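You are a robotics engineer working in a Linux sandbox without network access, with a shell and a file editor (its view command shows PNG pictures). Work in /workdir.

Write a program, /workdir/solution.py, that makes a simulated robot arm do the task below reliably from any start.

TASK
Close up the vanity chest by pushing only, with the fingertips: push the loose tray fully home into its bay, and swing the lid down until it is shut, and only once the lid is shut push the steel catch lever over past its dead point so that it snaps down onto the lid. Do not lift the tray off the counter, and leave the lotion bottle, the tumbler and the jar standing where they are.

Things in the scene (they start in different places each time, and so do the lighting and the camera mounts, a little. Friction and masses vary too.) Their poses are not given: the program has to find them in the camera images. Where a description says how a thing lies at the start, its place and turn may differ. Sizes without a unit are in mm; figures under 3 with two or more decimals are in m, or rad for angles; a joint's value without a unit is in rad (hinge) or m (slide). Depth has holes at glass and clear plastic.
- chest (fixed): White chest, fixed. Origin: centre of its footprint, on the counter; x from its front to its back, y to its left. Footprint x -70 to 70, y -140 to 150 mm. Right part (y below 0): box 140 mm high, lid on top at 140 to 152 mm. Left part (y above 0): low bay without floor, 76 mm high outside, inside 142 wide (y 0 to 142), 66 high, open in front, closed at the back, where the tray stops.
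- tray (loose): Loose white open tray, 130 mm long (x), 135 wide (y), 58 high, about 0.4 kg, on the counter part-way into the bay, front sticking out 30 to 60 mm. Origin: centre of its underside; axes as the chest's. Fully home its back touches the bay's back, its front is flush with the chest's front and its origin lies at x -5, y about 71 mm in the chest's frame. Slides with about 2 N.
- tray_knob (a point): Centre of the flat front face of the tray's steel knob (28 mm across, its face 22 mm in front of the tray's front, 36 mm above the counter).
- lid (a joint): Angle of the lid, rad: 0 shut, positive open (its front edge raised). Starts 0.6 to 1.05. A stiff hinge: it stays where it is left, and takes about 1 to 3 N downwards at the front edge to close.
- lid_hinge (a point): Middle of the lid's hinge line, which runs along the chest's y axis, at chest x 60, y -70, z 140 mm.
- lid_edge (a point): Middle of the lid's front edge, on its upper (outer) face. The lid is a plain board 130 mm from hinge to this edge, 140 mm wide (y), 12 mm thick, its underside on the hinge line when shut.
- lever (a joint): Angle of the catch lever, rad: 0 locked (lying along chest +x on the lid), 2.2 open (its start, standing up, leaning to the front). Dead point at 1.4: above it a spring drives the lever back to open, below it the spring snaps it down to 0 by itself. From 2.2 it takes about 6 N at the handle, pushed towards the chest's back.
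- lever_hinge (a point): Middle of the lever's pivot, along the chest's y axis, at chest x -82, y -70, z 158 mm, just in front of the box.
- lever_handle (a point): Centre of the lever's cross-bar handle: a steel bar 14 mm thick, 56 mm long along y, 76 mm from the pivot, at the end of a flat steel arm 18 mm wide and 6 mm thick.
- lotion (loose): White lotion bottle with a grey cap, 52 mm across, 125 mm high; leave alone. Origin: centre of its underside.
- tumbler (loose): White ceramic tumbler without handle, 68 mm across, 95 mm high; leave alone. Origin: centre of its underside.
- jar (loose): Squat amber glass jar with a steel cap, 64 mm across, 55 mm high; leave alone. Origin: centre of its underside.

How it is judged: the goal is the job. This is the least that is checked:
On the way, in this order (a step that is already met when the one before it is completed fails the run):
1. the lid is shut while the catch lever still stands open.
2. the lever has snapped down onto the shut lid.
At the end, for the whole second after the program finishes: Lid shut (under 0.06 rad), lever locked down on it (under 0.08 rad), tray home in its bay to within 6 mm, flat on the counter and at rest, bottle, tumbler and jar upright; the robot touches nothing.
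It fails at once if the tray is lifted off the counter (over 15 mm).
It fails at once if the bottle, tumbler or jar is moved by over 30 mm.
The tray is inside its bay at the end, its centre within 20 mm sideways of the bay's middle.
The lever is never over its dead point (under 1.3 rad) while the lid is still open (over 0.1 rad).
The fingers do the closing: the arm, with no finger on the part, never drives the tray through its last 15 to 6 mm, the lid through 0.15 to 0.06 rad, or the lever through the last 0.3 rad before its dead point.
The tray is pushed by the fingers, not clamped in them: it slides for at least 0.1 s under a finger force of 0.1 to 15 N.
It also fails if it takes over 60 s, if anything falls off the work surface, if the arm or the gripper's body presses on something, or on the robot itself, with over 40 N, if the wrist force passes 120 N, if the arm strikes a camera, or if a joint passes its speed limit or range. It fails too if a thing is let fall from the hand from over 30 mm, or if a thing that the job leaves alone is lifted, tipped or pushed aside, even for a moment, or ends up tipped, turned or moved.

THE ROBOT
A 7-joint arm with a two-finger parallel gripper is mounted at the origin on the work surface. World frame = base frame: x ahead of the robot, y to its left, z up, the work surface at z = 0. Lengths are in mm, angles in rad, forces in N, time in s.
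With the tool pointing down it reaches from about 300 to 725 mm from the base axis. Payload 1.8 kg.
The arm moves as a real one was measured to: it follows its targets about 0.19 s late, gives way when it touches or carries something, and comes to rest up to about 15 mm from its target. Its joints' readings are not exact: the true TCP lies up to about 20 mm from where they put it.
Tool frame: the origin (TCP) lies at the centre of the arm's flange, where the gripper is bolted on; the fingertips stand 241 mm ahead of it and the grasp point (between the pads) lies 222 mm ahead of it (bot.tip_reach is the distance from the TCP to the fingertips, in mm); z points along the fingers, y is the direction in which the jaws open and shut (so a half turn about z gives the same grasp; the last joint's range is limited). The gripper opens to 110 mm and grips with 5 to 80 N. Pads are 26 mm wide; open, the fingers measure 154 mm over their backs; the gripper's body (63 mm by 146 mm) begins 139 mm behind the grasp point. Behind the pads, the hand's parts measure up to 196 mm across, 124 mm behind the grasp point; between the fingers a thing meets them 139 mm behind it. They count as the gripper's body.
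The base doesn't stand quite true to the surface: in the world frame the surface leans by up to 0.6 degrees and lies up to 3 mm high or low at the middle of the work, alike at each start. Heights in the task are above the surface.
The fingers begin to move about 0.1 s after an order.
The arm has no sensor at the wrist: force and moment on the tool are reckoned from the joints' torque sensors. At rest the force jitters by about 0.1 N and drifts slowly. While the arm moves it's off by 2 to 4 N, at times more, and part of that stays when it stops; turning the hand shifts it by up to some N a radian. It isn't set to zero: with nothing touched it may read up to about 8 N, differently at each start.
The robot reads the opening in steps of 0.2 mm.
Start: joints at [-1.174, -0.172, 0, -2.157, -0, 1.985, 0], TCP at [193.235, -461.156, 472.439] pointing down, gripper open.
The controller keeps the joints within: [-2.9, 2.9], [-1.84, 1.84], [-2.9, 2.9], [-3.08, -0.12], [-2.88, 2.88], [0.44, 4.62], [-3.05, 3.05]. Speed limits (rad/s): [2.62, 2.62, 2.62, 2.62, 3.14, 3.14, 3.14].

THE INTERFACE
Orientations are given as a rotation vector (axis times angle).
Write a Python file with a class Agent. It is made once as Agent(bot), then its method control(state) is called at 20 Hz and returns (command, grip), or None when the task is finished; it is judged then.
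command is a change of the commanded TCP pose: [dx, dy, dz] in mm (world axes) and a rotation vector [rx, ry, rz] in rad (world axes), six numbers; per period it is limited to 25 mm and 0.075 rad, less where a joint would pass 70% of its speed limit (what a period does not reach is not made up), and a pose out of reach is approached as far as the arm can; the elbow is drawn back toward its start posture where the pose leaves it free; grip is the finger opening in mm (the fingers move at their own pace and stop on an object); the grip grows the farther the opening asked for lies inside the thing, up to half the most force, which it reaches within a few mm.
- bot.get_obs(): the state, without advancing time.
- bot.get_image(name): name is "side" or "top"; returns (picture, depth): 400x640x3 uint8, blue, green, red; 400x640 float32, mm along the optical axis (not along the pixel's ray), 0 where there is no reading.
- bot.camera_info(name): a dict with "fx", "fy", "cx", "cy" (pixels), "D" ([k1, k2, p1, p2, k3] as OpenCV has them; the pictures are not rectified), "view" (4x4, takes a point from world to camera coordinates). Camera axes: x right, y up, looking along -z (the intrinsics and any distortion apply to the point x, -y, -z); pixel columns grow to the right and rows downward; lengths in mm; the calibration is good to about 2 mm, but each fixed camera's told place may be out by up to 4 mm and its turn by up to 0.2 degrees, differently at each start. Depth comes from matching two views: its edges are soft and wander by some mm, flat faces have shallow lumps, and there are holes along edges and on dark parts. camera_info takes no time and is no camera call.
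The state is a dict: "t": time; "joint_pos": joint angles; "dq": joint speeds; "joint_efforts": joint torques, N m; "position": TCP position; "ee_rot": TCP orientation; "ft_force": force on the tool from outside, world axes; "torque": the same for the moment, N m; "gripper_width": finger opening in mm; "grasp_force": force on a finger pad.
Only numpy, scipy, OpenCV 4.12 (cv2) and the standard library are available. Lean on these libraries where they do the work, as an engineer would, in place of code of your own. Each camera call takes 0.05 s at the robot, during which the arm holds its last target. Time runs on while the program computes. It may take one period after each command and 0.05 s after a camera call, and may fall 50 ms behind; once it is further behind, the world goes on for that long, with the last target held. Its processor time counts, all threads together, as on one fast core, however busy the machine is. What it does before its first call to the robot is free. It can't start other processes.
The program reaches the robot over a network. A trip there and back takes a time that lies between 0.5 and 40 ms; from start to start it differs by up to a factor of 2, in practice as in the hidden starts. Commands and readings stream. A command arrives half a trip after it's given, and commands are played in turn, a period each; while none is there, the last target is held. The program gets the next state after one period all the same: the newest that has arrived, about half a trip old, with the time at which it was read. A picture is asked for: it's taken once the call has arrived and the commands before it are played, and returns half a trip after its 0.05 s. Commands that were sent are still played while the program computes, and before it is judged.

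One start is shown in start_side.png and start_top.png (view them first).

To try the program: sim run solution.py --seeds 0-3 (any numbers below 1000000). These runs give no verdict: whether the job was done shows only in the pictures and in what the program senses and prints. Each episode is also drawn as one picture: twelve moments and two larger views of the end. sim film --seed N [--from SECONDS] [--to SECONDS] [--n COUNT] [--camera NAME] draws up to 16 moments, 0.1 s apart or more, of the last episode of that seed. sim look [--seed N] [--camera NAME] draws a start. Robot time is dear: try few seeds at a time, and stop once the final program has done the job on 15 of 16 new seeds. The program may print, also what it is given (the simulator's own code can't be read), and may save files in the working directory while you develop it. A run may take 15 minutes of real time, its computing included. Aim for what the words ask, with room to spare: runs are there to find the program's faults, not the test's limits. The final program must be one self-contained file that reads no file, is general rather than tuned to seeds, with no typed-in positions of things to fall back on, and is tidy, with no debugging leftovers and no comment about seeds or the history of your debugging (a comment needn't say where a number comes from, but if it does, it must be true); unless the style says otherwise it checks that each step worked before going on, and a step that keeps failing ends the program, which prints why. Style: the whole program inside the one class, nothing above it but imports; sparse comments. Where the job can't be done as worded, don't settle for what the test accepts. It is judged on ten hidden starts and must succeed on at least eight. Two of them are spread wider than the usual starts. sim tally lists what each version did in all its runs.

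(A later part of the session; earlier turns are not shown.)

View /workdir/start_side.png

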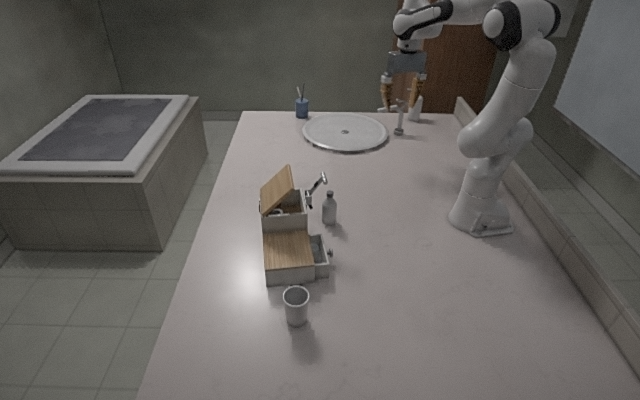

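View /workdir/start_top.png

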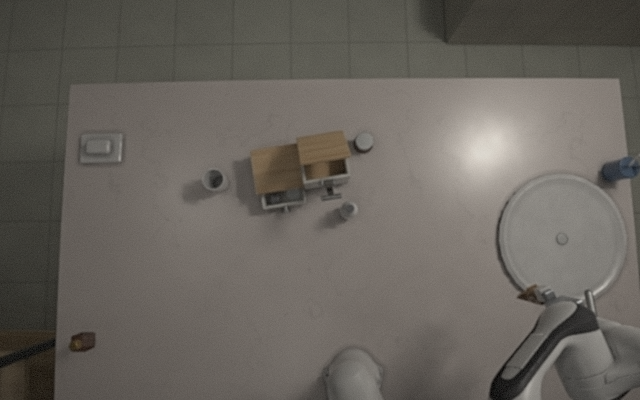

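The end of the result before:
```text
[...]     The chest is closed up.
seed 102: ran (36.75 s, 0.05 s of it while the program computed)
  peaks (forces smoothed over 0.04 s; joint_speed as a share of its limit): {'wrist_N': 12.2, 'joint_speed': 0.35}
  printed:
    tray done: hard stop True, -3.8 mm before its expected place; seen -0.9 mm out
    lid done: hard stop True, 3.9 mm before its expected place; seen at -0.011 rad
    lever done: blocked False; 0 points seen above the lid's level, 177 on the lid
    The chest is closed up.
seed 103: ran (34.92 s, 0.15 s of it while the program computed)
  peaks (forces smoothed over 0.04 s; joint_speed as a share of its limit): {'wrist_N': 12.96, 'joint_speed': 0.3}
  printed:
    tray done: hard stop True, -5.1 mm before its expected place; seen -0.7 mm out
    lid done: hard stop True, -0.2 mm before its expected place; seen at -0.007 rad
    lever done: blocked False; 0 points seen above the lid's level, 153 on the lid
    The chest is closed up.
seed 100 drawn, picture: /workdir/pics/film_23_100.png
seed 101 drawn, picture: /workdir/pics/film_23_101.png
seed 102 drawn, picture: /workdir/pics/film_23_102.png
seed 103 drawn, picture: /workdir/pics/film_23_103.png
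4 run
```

```bash
cd /workdir; for r in 104-107 108-111 112-115; do sim run solution.py --seeds $r > out_$r.txt; grep -v drawn out_$r.txt | sed 's/(forces smoothed.*limit)//' | grep -v printed; [ $(grep -c "closed up" out_$r.txt) = 4 ] || break; done
cat > mont.py <<'E'
import cv2,glob,numpy as np
for part in (0,1):
    ims=[]
    for s in range(100+8*part,108+8*part):
        f=glob.glob('pics/film_*_%d.png'%s)
        if not f: ims.append(np.zeros((450,960,3),np.uint8));continue
        im=cv2.imread(f[0]);top=im[675:,:600];side=im[675:,600:];row=[]
        for v,(x0,x1,y0,y1) in ((top,(150,480,100,280)),(side,(180,330,170,360))):
            w=v[y0:y1,x0:x1].astype(float);m=(w[...,2]-w[...,0])/(w.sum(2)+20)>.11;yy,xx=np.nonzero(m);cx,cy=int(np.median(xx))+x0,int(np.median(yy))+y0+15
            row.append(cv2.resize(v[cy-84:cy+84,cx-90:cx+90],(480,450),interpolation=cv2.INTER_CUBIC))
        t=np.hstack(row);cv2.putText(t,str(s),(5,25),0,.8,(0,255,255),2);ims.append(t)
    cv2.imwrite('m%d.png'%part,np.vstack([np.hstack(ims[i:i+2]) for i in range(0,8,2)]))
E
python3 mont.py
```

View /workdir/m0.png

View /workdir/m1.png

```text
seed 104: ran (35.88 s, 0.17 s of it while the program computed)
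  peaks : {'wrist_N': 12.33, 'joint_speed': 0.33}
    tray done: hard stop True, -6.1 mm before its expected place; seen -1.8 mm out
    lid done: hard stop True, 2.6 mm before its expected place; seen at -0.019 rad
    lever done: blocked False; 0 points seen above the lid's level, 122 on the lid
    The chest is closed up.
seed 105: ran (35.44 s, 0.17 s of it while the program computed)
  peaks : {'wrist_N': 13.98, 'joint_speed': 0.36}
    tray done: hard stop True, -5.0 mm before its expected place; seen -0.7 mm out
    lid done: hard stop True, 1.9 mm before its expected place; seen at -0.002 rad
    lever done: blocked False; 0 points seen above the lid's level, 202 on the lid
    The chest is closed up.
seed 106: ran (35.04 s, 0.14 s of it while the program computed)
  peaks : {'wrist_N': 13.29, 'joint_speed': 0.35}
    tray done: hard stop True, -1.2 mm before its expected place; seen 1.3 mm out
    lid done: hard stop True, 1.7 mm before its expected place; seen at -0.005 rad
    lever done: blocked False; 0 points seen above the lid's level, 153 on the lid
    The chest is closed up.
seed 107: ran (35.01 s, 0.16 s of it while the program computed)
  peaks : {'wrist_N': 13.74, 'joint_speed': 0.35}
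    tray done: hard stop True, -2.1 mm before its expected place; seen 3.0 mm out
    lid done: hard stop True, 0.1 mm before its expected place; seen at -0.011 rad
    lever done: blocked False; 0 points seen above the lid's level, 162 on the lid
    The chest is closed up.
4 run
seed 108: ran (35.92 s, 0.15 s of it while the program computed)
  peaks : {'wrist_N': 13.56, 'joint_speed': 0.34}
    tray done: hard stop True, -4.3 mm before its expected place; seen -0.4 mm out
    lid done: hard stop True, -0.6 mm before its expected place; seen at -0.013 rad
    lever done: blocked False; 0 points seen above the lid's level, 175 on the lid
    The chest is closed up.
seed 109: ran (35.35 s, 0.12 s of it while the program computed)
  peaks : {'wrist_N': 13.86, 'joint_speed': 0.37}
    tray done: hard stop True, -6.0 mm before its expected place; seen -0.1 mm out
    lid done: hard stop True, 1.7 mm before its expected place; seen at -0.021 rad
    lever done: blocked False; 0 points seen above the lid's level, 163 on the lid
    The chest is closed up.
seed 110: ran (36.48 s, 0.13 s of it while the program computed)
  peaks : {'wrist_N': 11.85, 'joint_speed': 0.34}
    tray done: hard stop True, -3.4 mm before its expected place; seen 1.9 mm out
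    lid done: hard stop True, 3.8 mm before its expected place; seen at 0.001 rad
    lever done: blocked False; 0 points seen above the lid's level, 176 on the lid
    The chest is closed up.
seed 111: ran (34.97 s, 0.12 s of it while the program computed)
  peaks : {'wrist_N': 13.2, 'joint_speed': 0.37}
    tray done: hard stop True, -3.2 mm before its expected place; seen 0.9 mm out
    lid done: hard stop True, -0.6 mm before its expected place; seen at 0.001 rad
    lever done: blocked False; 0 points seen above the lid's level, 189 on the lid
    The chest is closed up.
4 run
seed 112: ran (36.4 s, 0.08 s of it while the program computed)
  peaks : {'wrist_N': 13.77, 'joint_speed': 0.35}
    tray done: hard stop True, -5.1 mm before its expected place; seen -1.3 mm out
    lid done: hard stop True, 0.8 mm before its expected place; seen at 0.000 rad
    lever done: blocked False; 0 points seen above the lid's level, 181 on the lid
    The chest is closed up.
seed 113: ran (34.68 s, 0.07 s of it while the program computed)
  peaks : {'wrist_N': 12.72, 'joint_speed': 0.33}
    tray done: hard stop True, -5.3 mm before its expected place; seen -0.9 mm out
    lid done: hard stop True, 3.0 mm before its expected place; seen at -0.008 rad
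    lever done: blocked False; 0 points seen above the lid's level, 135 on the lid
    The chest is closed up.
seed 114: ran (46.96 s, 0.1 s of it while the program computed)
  peaks : {'wrist_N': 13.26, 'joint_speed': 0.31}
    tray not done: hard stop True, -2.5 mm before its expected place; seen 6.2 mm out
    tray done: hard stop True, -2.8 mm before its expected place; seen 3.2 mm out
    lid done: hard stop True, 0.7 mm before its expected place; seen at 0.004 rad
    lever done: blocked False; 0 points seen above the lid's level, 171 on the lid
    The chest is closed up.
seed 115: ran (34.91 s)
  peaks : {'wrist_N': 13.04, 'joint_speed': 0.31}
    tray done: hard stop True, -3.5 mm before its expected place; seen -1.7 mm out
    lid done: hard stop True, -2.3 mm before its expected place; seen at -0.001 rad
    lever done: blocked False; 0 points seen above the lid's level, 151 on the lid
    The chest is closed up.
4 run
```

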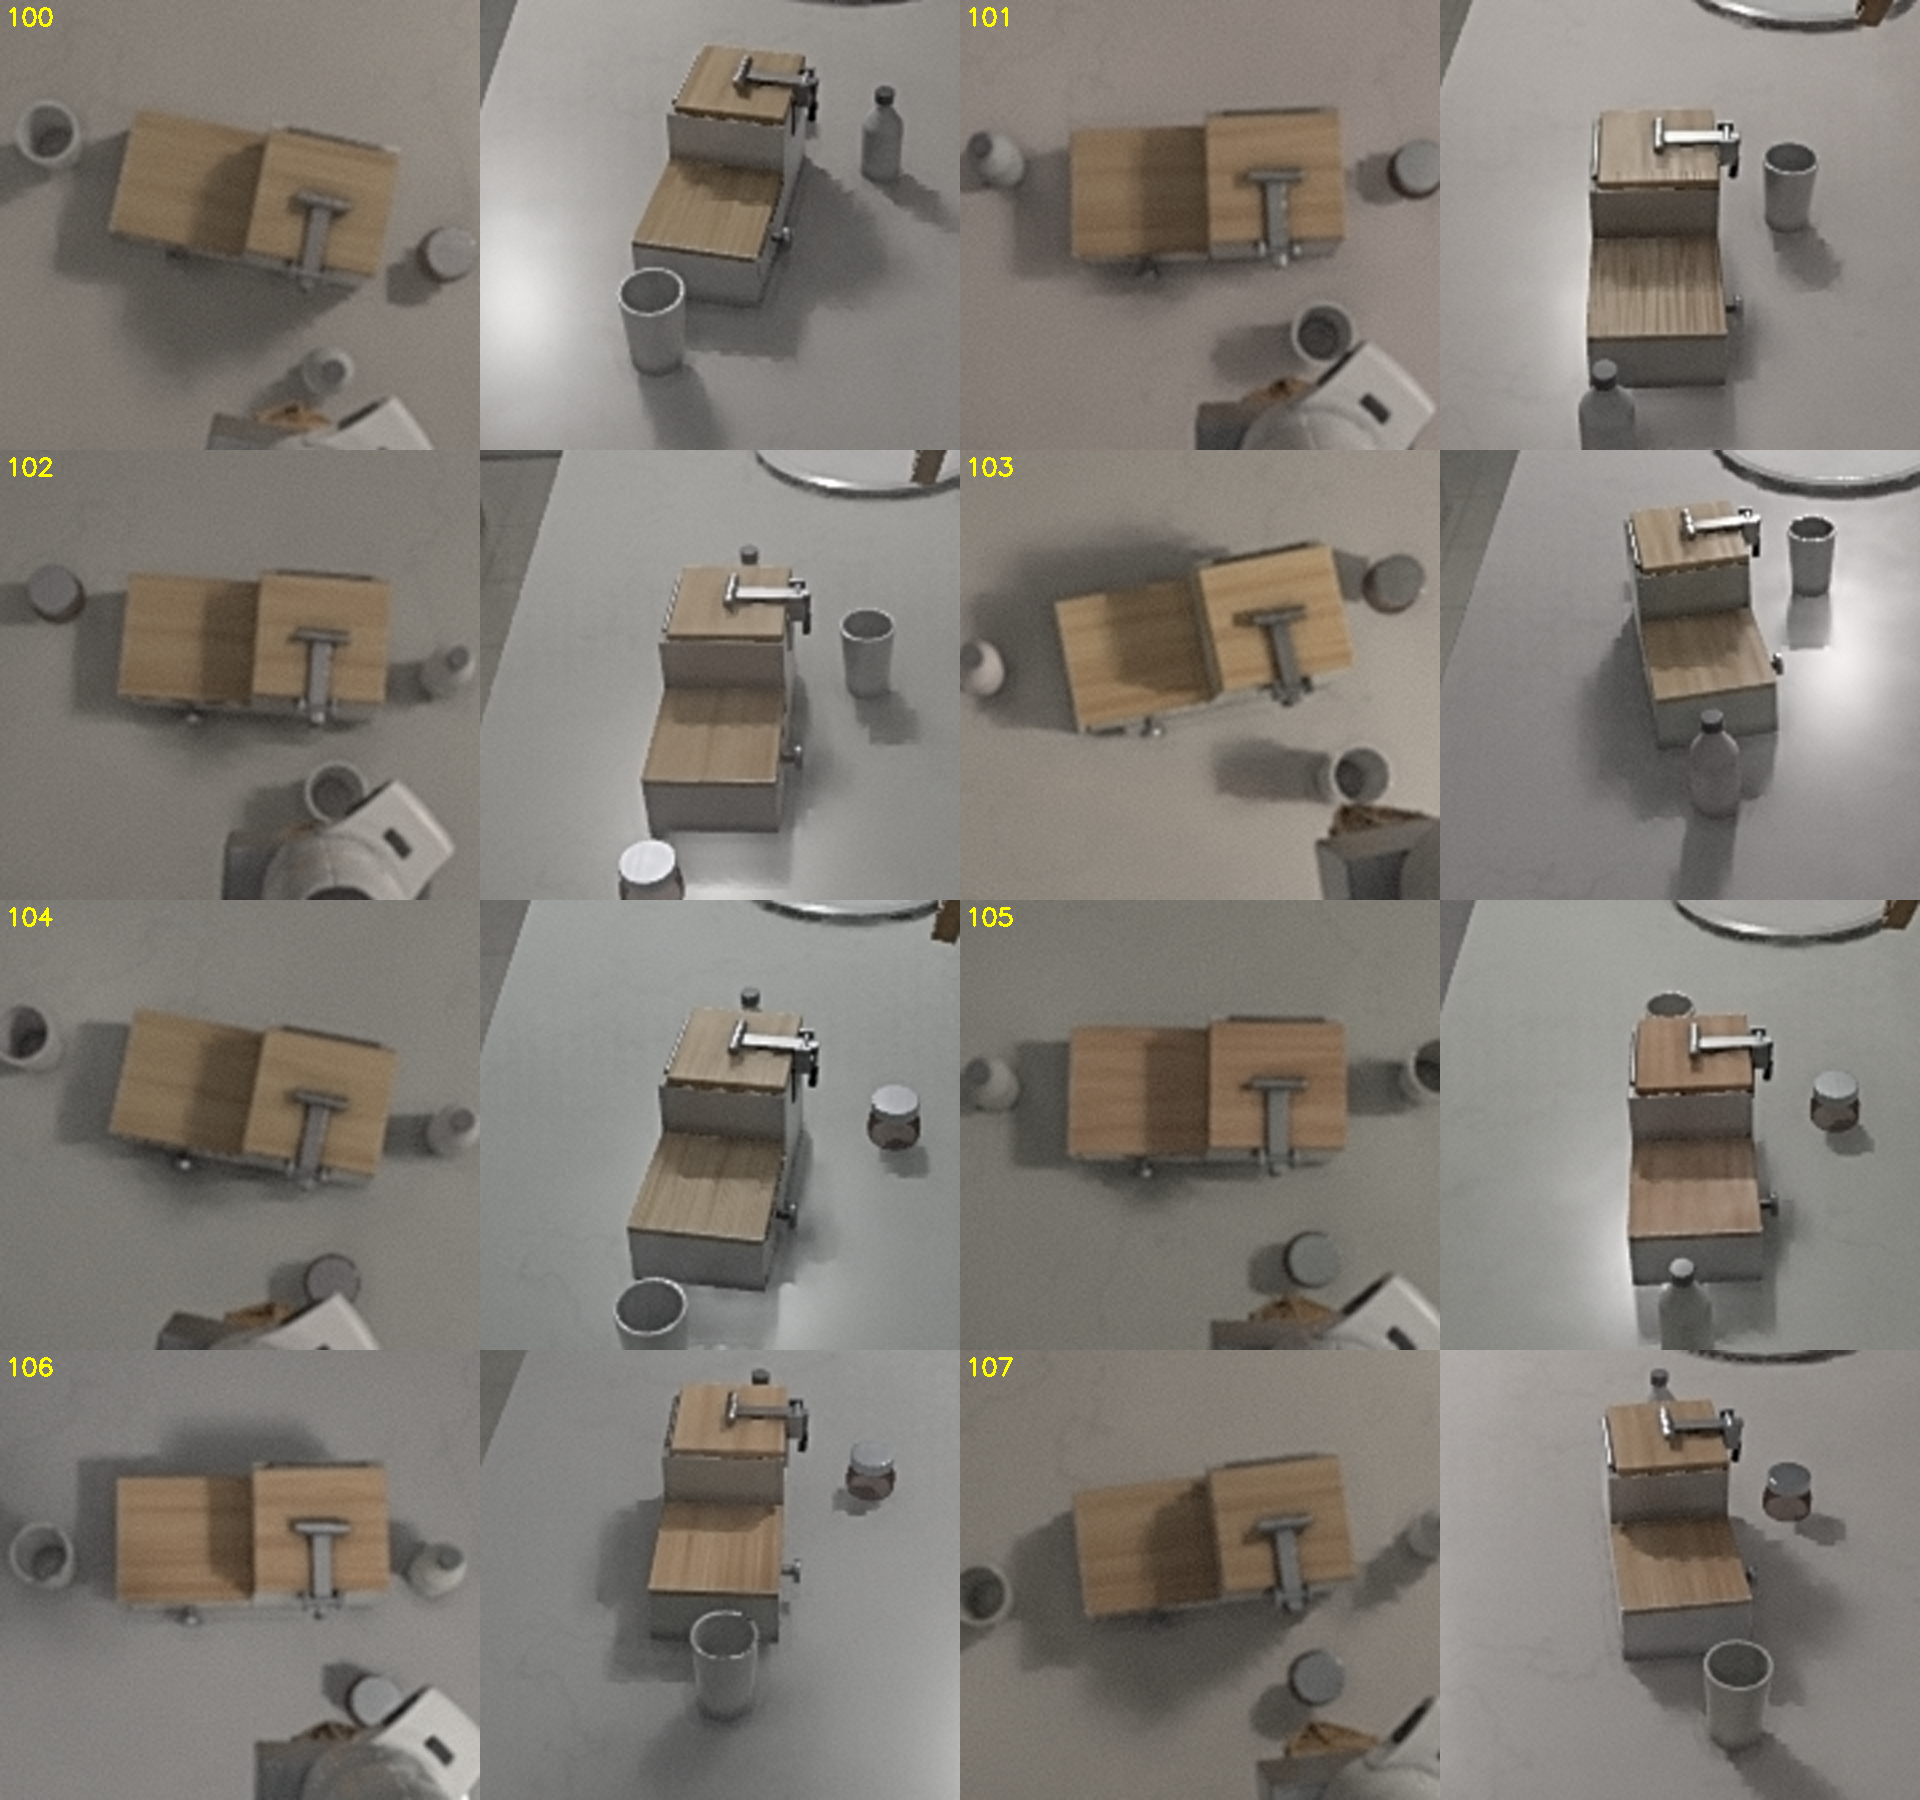

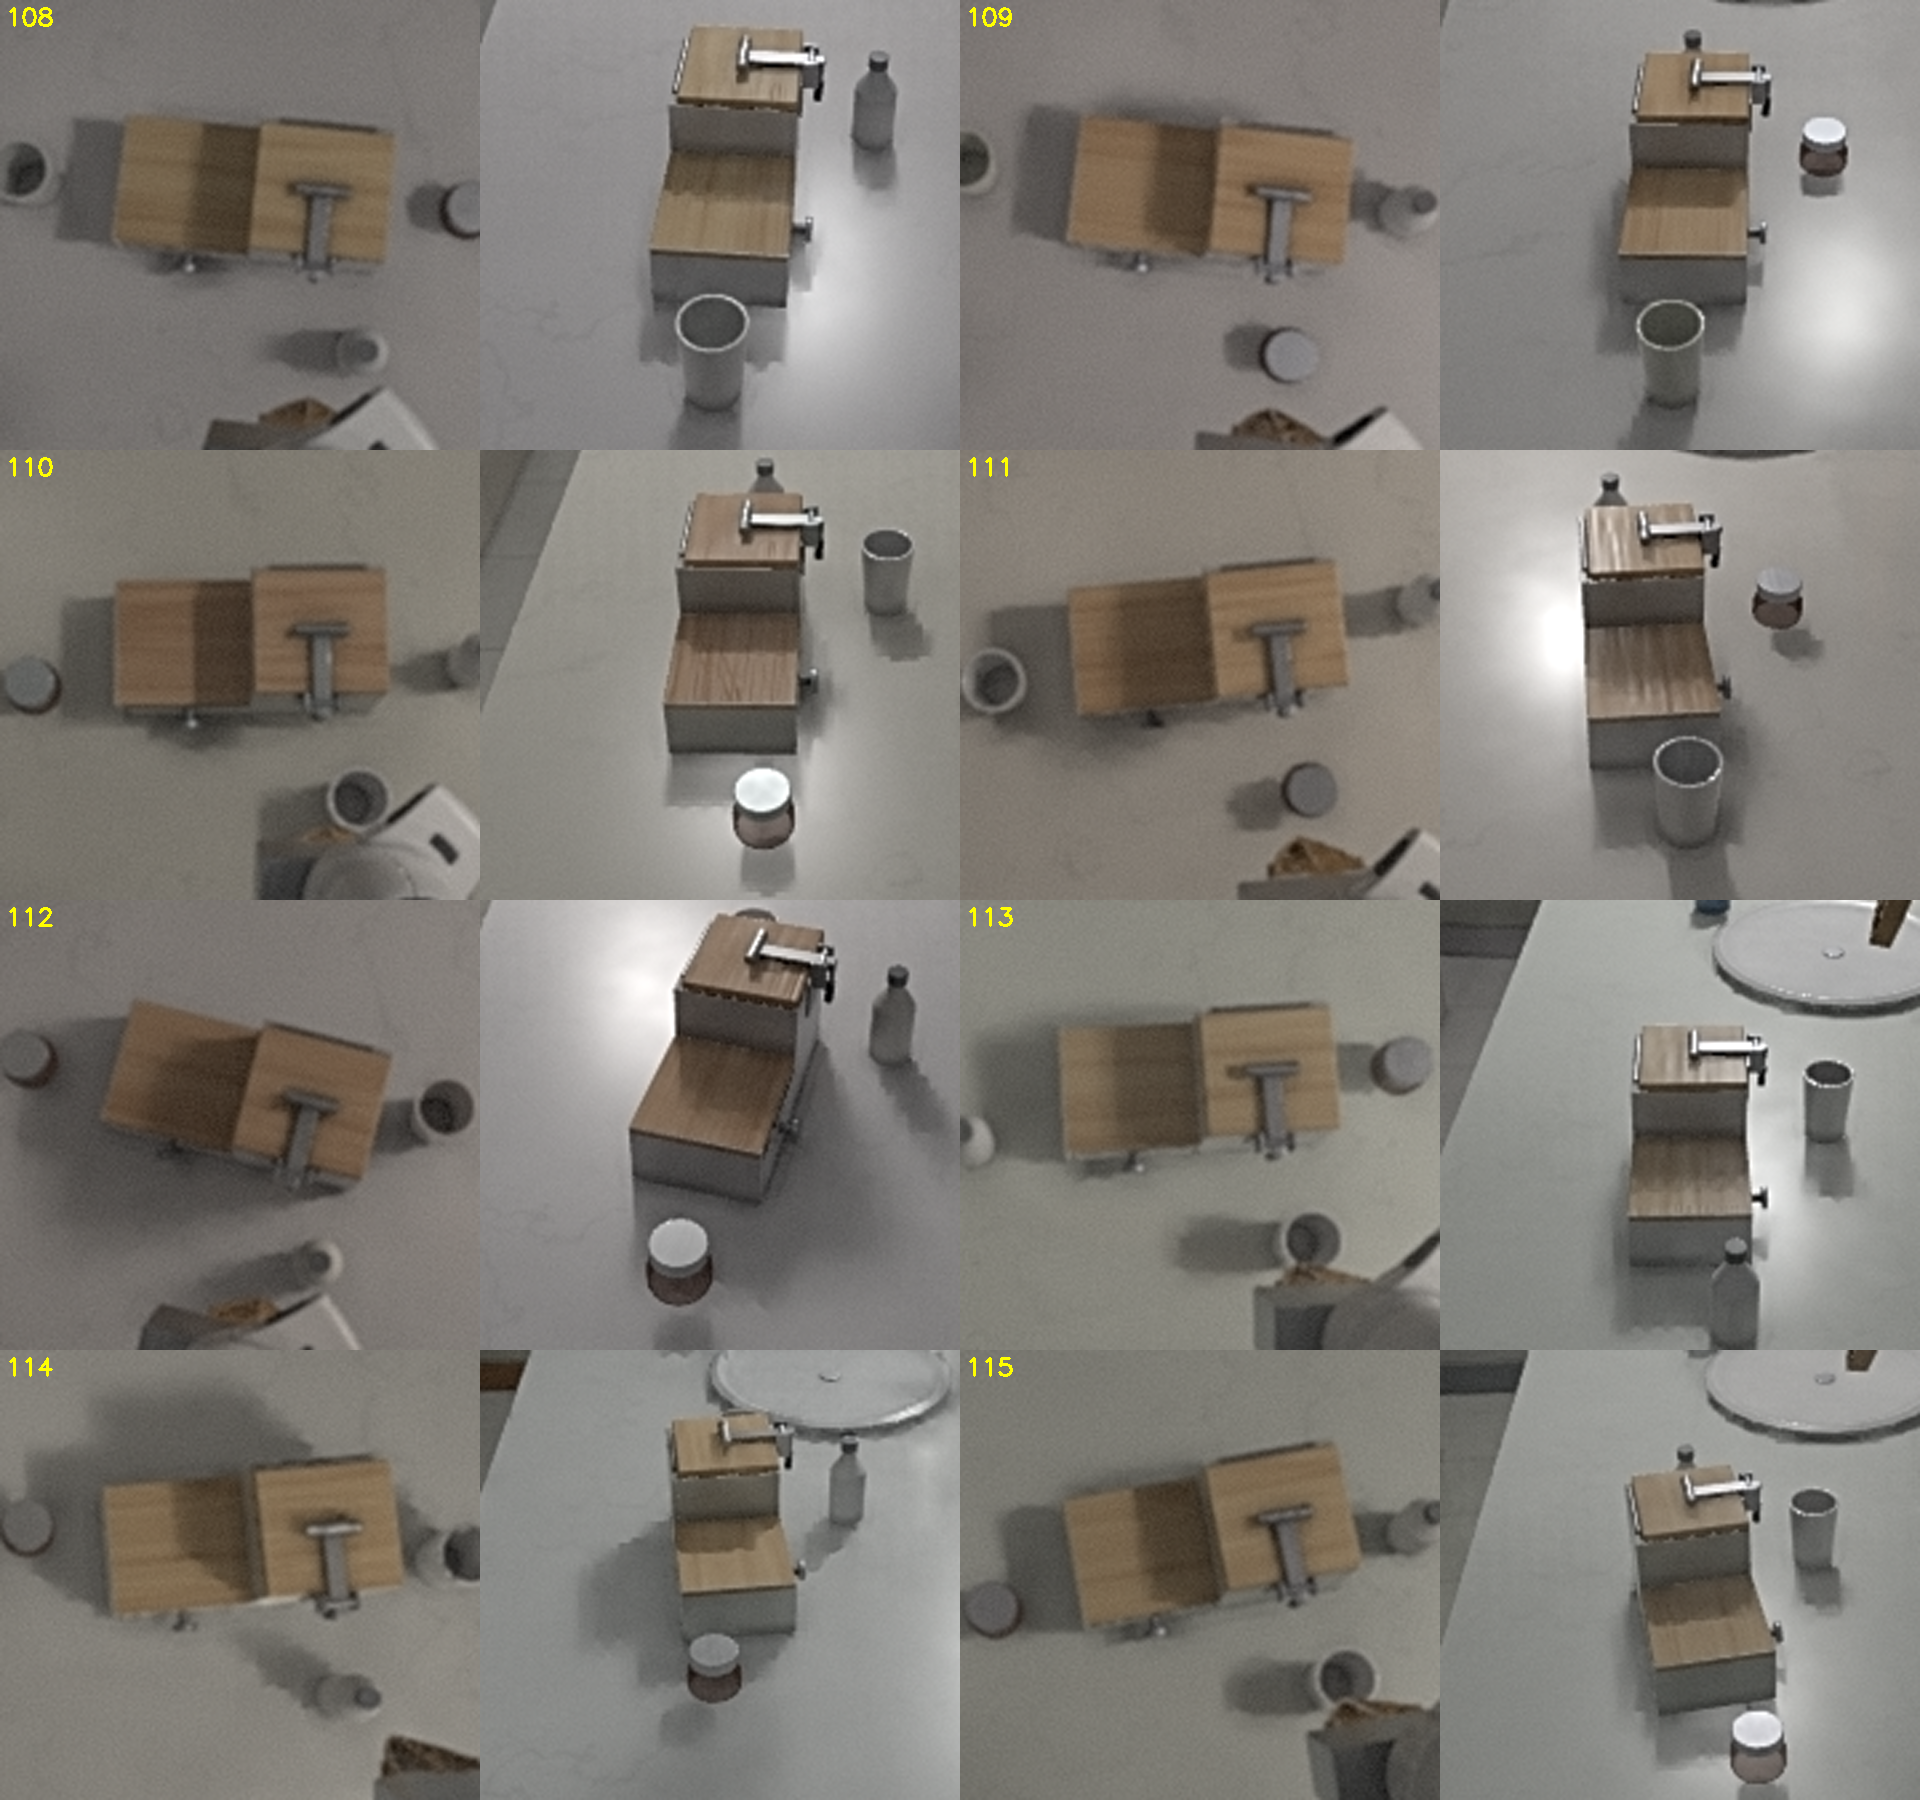

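```bash
cd /workdir; python3 - <<'E'
import cv2,glob,numpy as np
T=[]
for s in range(100,116):
    im=cv2.imread(glob.glob('pics/film_*_%d.png'%s)[0]);a=im[:225,:300];b=im[450:675,900:1200]
    g=lambda x:cv2.cvtColor(x,cv2.COLOR_BGR2GRAY)[80:210,85:205]
    t=cv2.resize(np.clip(np.dstack([g(b),g(b),g(a)])*1.3,0,255).astype(np.uint8),None,fx=3,fy=3,interpolation=cv2.INTER_CUBIC);cv2.putText(t,str(s),(5,25),0,.8,(0,255,255),2);T.append(t)
cv2.imwrite('t.png',np.vstack([np.hstack(T[i:i+4]) for i in range(0,16,4)]))
E
sim tally solution.py | tail -30; sed -n 215,400p solution.py
```

View /workdir/t.png

```text
version 1, cap.py: 12 runs, on seeds 0-11; peak wrist force 0 N, highest fall 0 mm, largest shift of a thing to be left alone 0 mm
version 2, ex1.py: 1 runs, on seeds 3; peak wrist force 1 N, highest fall 0 mm, largest shift of a thing to be left alone 0 mm
version 3, dev.py: 1 runs, on seeds 3; peak wrist force 13 N, highest fall 0 mm, largest shift of a thing to be left alone 0 mm
version 4, dev.py: 4 runs, on seeds 1,5,7,10; peak wrist force 13 N, highest fall 0 mm, largest shift of a thing to be left alone 0 mm
version 5, dev.py: 1 runs, on seeds 7; peak wrist force 14 N, highest fall 0 mm, largest shift of a thing to be left alone 0 mm
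version 6, solution.py as it stands: 16 runs, on seeds 100-115; peak wrist force 14 N, highest fall 0 mm, largest shift of a thing to be left alone 0 mm
            yield from self._hold(0.4)
            error = target - self._tip()
            if np.linalg.norm(error) < 3:
                return
            self.lead += 0.8 * error
            yield from self._move(target, speed=80)
        yield from self._hold(0.3)

    def _press(self, path, limit):
        """Pushes along path; returns True if it met a resistance over limit."""
        stopped = yield from self._follow(path + path[-1:] * 6, itertools.repeat(self.aim_turn), limit)
        yield from self._hold(0.2)
        return stopped

    # ---- Cameras

    def _camera(self, name):
        """pose takes points to OpenCV's camera axes: from the world at first, later from the chest."""
        info = self.bot.camera_info(name)
        matrix = np.array([[info["fx"], 0, info["cx"]], [0, info["fy"], info["cy"]], [0, 0, 1]])
        distortion = np.array(info["D"], float)
        pixels = np.dstack(np.meshgrid(np.arange(640.0), np.arange(400.0)))
        rays = cv2.undistortPoints(pixels.reshape(-1, 1, 2), matrix, distortion).reshape(400, 640, 2)
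        pose = np.diag([1.0, -1, -1, 1]) @ np.array(info["view"])
        return SimpleNamespace(name=name, matrix=matrix, distortion=distortion, world_pose=pose,
                               pose=pose, rays=np.dstack([rays, np.ones((400, 640))]), scale=1.0)

    def _look(self, *cameras):
        for camera in cameras:
            pictures, depths = map(np.array, zip(*(self.bot.get_image(camera.name) for _ in range(2))))
            blue, green, red = cv2.split(pictures.mean(0, dtype=np.float32))
            camera.brightness = red + green + blue + 20
            camera.warmth = (red - blue) / camera.brightness
            seen = (depths > 0).all(0)
            camera.cloud = camera.rays[seen] * depths.mean(0)[seen, None]

    @staticmethod
    def _frame(shift, rotvec=(0, 0, 0)):
        frame = np.eye(4)
        frame[:3, :3], frame[:3, 3] = Rotation.from_rotvec(rotvec).as_matrix(), shift
        return frame

    @staticmethod
    def _into(frame, points):
        return (points - frame[:3, 3]) @ frame[:3, :3]

    @staticmethod
    def _inside(points, low, high):
        return ((points > low) & (points < high)).all(1)

    def _points_in(self, low, high, *cameras):
        points = np.vstack([self._into(camera.pose, camera.cloud * camera.scale)
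                            for camera in cameras or (self.top, self.side)])
        return points[self._inside(points, low, high)]

    @staticmethod
    def _project(camera, points):
        seen = points @ camera.pose[:3, :3].T + camera.pose[:3, 3]
        return cv2.projectPoints(seen, np.zeros(3), np.zeros(3), camera.matrix, camera.distortion)[0][:, 0]

    def _match_outline(self, camera, evidence, corners, reach, normal, along_normal, first_row=0):
        """The shift that lays a convex body onto a bright patch of evidence, or None.

        The picture gives two dimensions, within reach pixels; the shift along normal is the third.
        The outline above first_row is ignored.
        """
        zoom, band = 3, 7
        outline = self._project(camera, corners)
        low = np.floor(outline.min(0)) - 4
        size = (np.ceil(outline.max(0)) + 4 - low).astype(int) * zoom
        shape = np.zeros(size[::-1], np.uint8)
        hull = cv2.convexHull(np.round((outline - low) * zoom * 16).astype(np.int32))
        cv2.fillConvexPoly(shape, hull, 1, shift=4)
        disc = cv2.getStructuringElement(cv2.MORPH_ELLIPSE, (2 * band + 1,) * 2)
        inner, outer = shape - cv2.erode(shape, disc), cv2.dilate(shape, disc) - shape
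        hidden = max(0, int((first_row - low[1]) * zoom))
        inner[:hidden] = outer[:hidden] = 0
        template = np.float32(inner / inner.sum() - outer / outer.sum())

        warp = np.c_[zoom * np.eye(2), zoom * (reach - low)]
        patch = cv2.warpAffine(evidence, warp, tuple(map(int, size + 2 * zoom * reach)),
                               borderMode=cv2.BORDER_REPLICATE)
        _, contrast, _, best = cv2.minMaxLoc(cv2.matchTemplate(patch, template, cv2.TM_CCORR))
        pixels = np.array(best) / zoom - reach
        if contrast < 0.25 or np.abs(pixels).max() >= reach:
            return None
        probes = self._project(camera, corners.mean(0) + np.vstack([np.zeros(3), np.eye(3)]))
        return np.linalg.solve(np.vstack([(probes[1:] - probes[0]).T, normal]), [*pixels, along_normal])

    # ---- Finding the chest and the hand

    def _survey(self):
        self._look(self.top, self.side)
        self.backdrop = self.side.warmth, self.side.brightness
        for camera in (self.top, self.side):
            self._level(camera)
        for find in (self._search_chest, self._fit_chest):
            x, y, yaw = find()
            for camera in (self.top, self.side):
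                camera.pose = camera.pose @ self._frame((x, y, 0), (0, 0, yaw))
        # Each camera is tied to the bay's wooden roof, which cancels its mounting error.
        for camera in (self.top, self.side):
            shift = self._match_outline(camera, 20 * camera.warmth, self.ROOF, 7, (0, 0, 1), 0.0)
            if shift is not None:
                camera.pose = camera.pose @ self._frame(shift)

    def _level(self, camera):
        """Scales the depth and tilts the frame so that the counter is the plane z = 0."""
        points = self._points_in((250, -380, -30), (800, 380, 30), camera)[::5]
        middle = np.append(points[:, :2].mean(0), 0)
        terms = np.c_[points[:, :2] - middle[:2], np.ones(len(points))]
        slope_x, slope_y, height = least_squares(lambda plane: terms @ plane - points[:, 2], np.zeros(3),
                                                 loss="cauchy", f_scale=4, x_scale="jac").x
        eye_height = self._into(camera.pose, np.zeros(3))[2]
        camera.scale = eye_height / (eye_height - height)
        camera.pose = camera.pose @ self._frame(middle, (slope_y, -slope_x, 0)) @ self._frame(-middle)

    def _search_chest(self):
        """Matches the chest's two-step outline to a height map of the arm's reach."""
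        cell, half = 5.0, 34
        low, high = np.array([200, -600, -30]), np.array([950, 600, 300])
        points = self._points_in(low, high, self.top)
        heights = np.zeros(((high - low)[:2] / cell).astype(int), np.float32)
        np.maximum.at(heights, tuple(((points - low)[:, :2] / cell).astype(int).T), points[:, 2].clip(0, 140))
        across, along = np.mgrid[-half:half + 1, -half:half + 1] * cell
        matches = []
        for yaw in np.arange(-1.2, 1.21, 0.05):
            x = across * np.cos(yaw) + along * np.sin(yaw)
            y = along * np.cos(yaw) - across * np.sin(yaw)
            template = np.float32((np.abs(x) < 70) * (y > -140) * (y < 150) * np.where(y > 0, 76, 130))
            _, score, _, (column, row) = cv2.minMaxLoc(cv2.matchTemplate(heights, template, cv2.TM_CCOEFF_NORMED))
            matches.append((score, *(low[:2] + (np.array([row, column]) + half + 0.5) * cell), yaw))
        score, *place = max(matches)
        if score < 0.6:
            raise RuntimeError("the chest was not found")
        return place

    def _fit_chest(self):
        """Fits the bay, the box and the lid to both cameras' points."""
        points = self._points_in((-88, -158, 15), (88, 168, 290))[::2]
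        tray = self._inside(points, (-99, -5, 0), (-55, 170, 68))
        contents = self._inside(points, (-55, -150, 0), (55, -12, 150))
        lever = self._inside(points, (-99, -100, 0), (-55, -40, 290))
        points = points[~(tray | contents | lever)]

        def distance(local, low, high):
            gaps = np.maximum(np.subtract(low, local), local - high)
            return np.linalg.norm(gaps.clip(0), axis=1) + np.minimum(gaps.max(1), 0)

        def misfit(guess):
            x, y, yaw, angle = guess
            local = self._into(self._frame((x, y, 0), (0, 0, yaw)), points)
            on_lid = self._into(self._frame(self.LID_HINGE, (0, angle, 0)), local)
            return np.min([distance(local, (-70, -10, -50), (70, 150, 76)),
                           distance(local, (-70, -140, -50), (70, 0, 140)),
                           distance(on_lid, (-130, -70, 0), (0, 70, self.LID_THICKNESS))], axis=0)

        fit = least_squares(misfit, [0, 0, 0, self._lid_angle()], loss="cauchy", f_scale=3,
                            x_scale=[1, 1, 0.01, 0.01], ftol=1e-4)
        if np.mean(np.abs(fit.fun) < 6) < 0.6:
            raise RuntimeError("what was found does not fit the chest's shape")
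        return fit.x[:3]

    def _find_fingertips(self):
        """Corrects the joints' reading by sight, trying other spots if the view is poor."""
        for step in ((0, 0, 0), (-25, 0, 30), (0, 50, 0)):
            if any(step):
                yield from self._move(self.aim - self.lead + step)
            yield from self._hold(0.4)
            self._look(self.side)
            shift = self._fingertip_shift()
            if shift is not None and np.linalg.norm(self.reading_error + shift) < 40:
                self.reading_error += shift
                self.lead = self.aim - self._tip()
                return
        raise RuntimeError("the fingertips were not found in the side picture")

    def _fingertip_shift(self):
        """From the depth of the gripper's end face and the fingers' outline, warmer and darker than the backdrop."""
        tip, turn = self._tip(), self._turn()
        hand = turn.inv().apply(self._points_in(tip - 300, tip + 300, self.side) - tip)
        end_face = hand[self._inside(hand, (-25, -115, -210), (25, -45, -175))]
        if len(end_face) < 20:
            return None
        warmth, brightness = self.backdrop
        change = (np.clip((self.side.warmth - warmth) / 0.12, 0, 1)
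```

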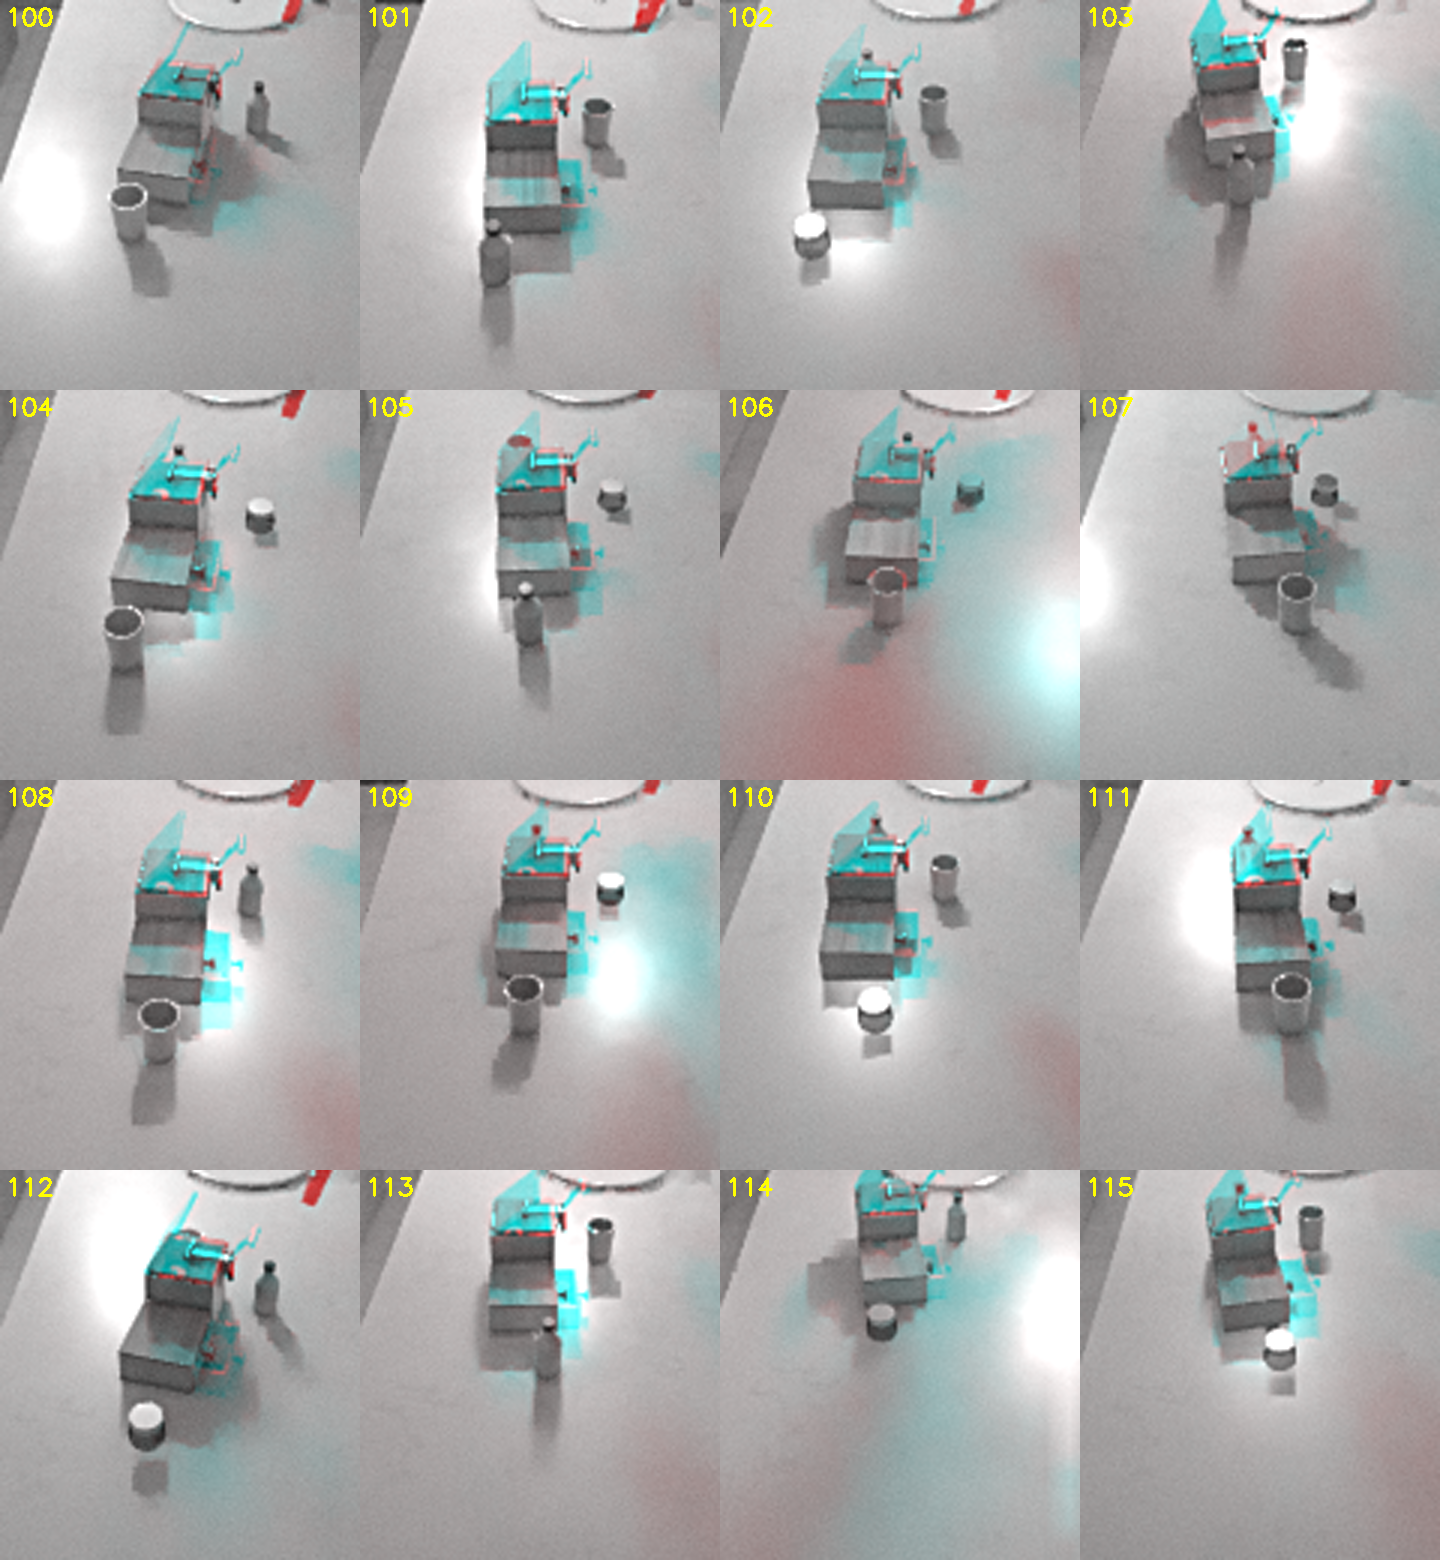

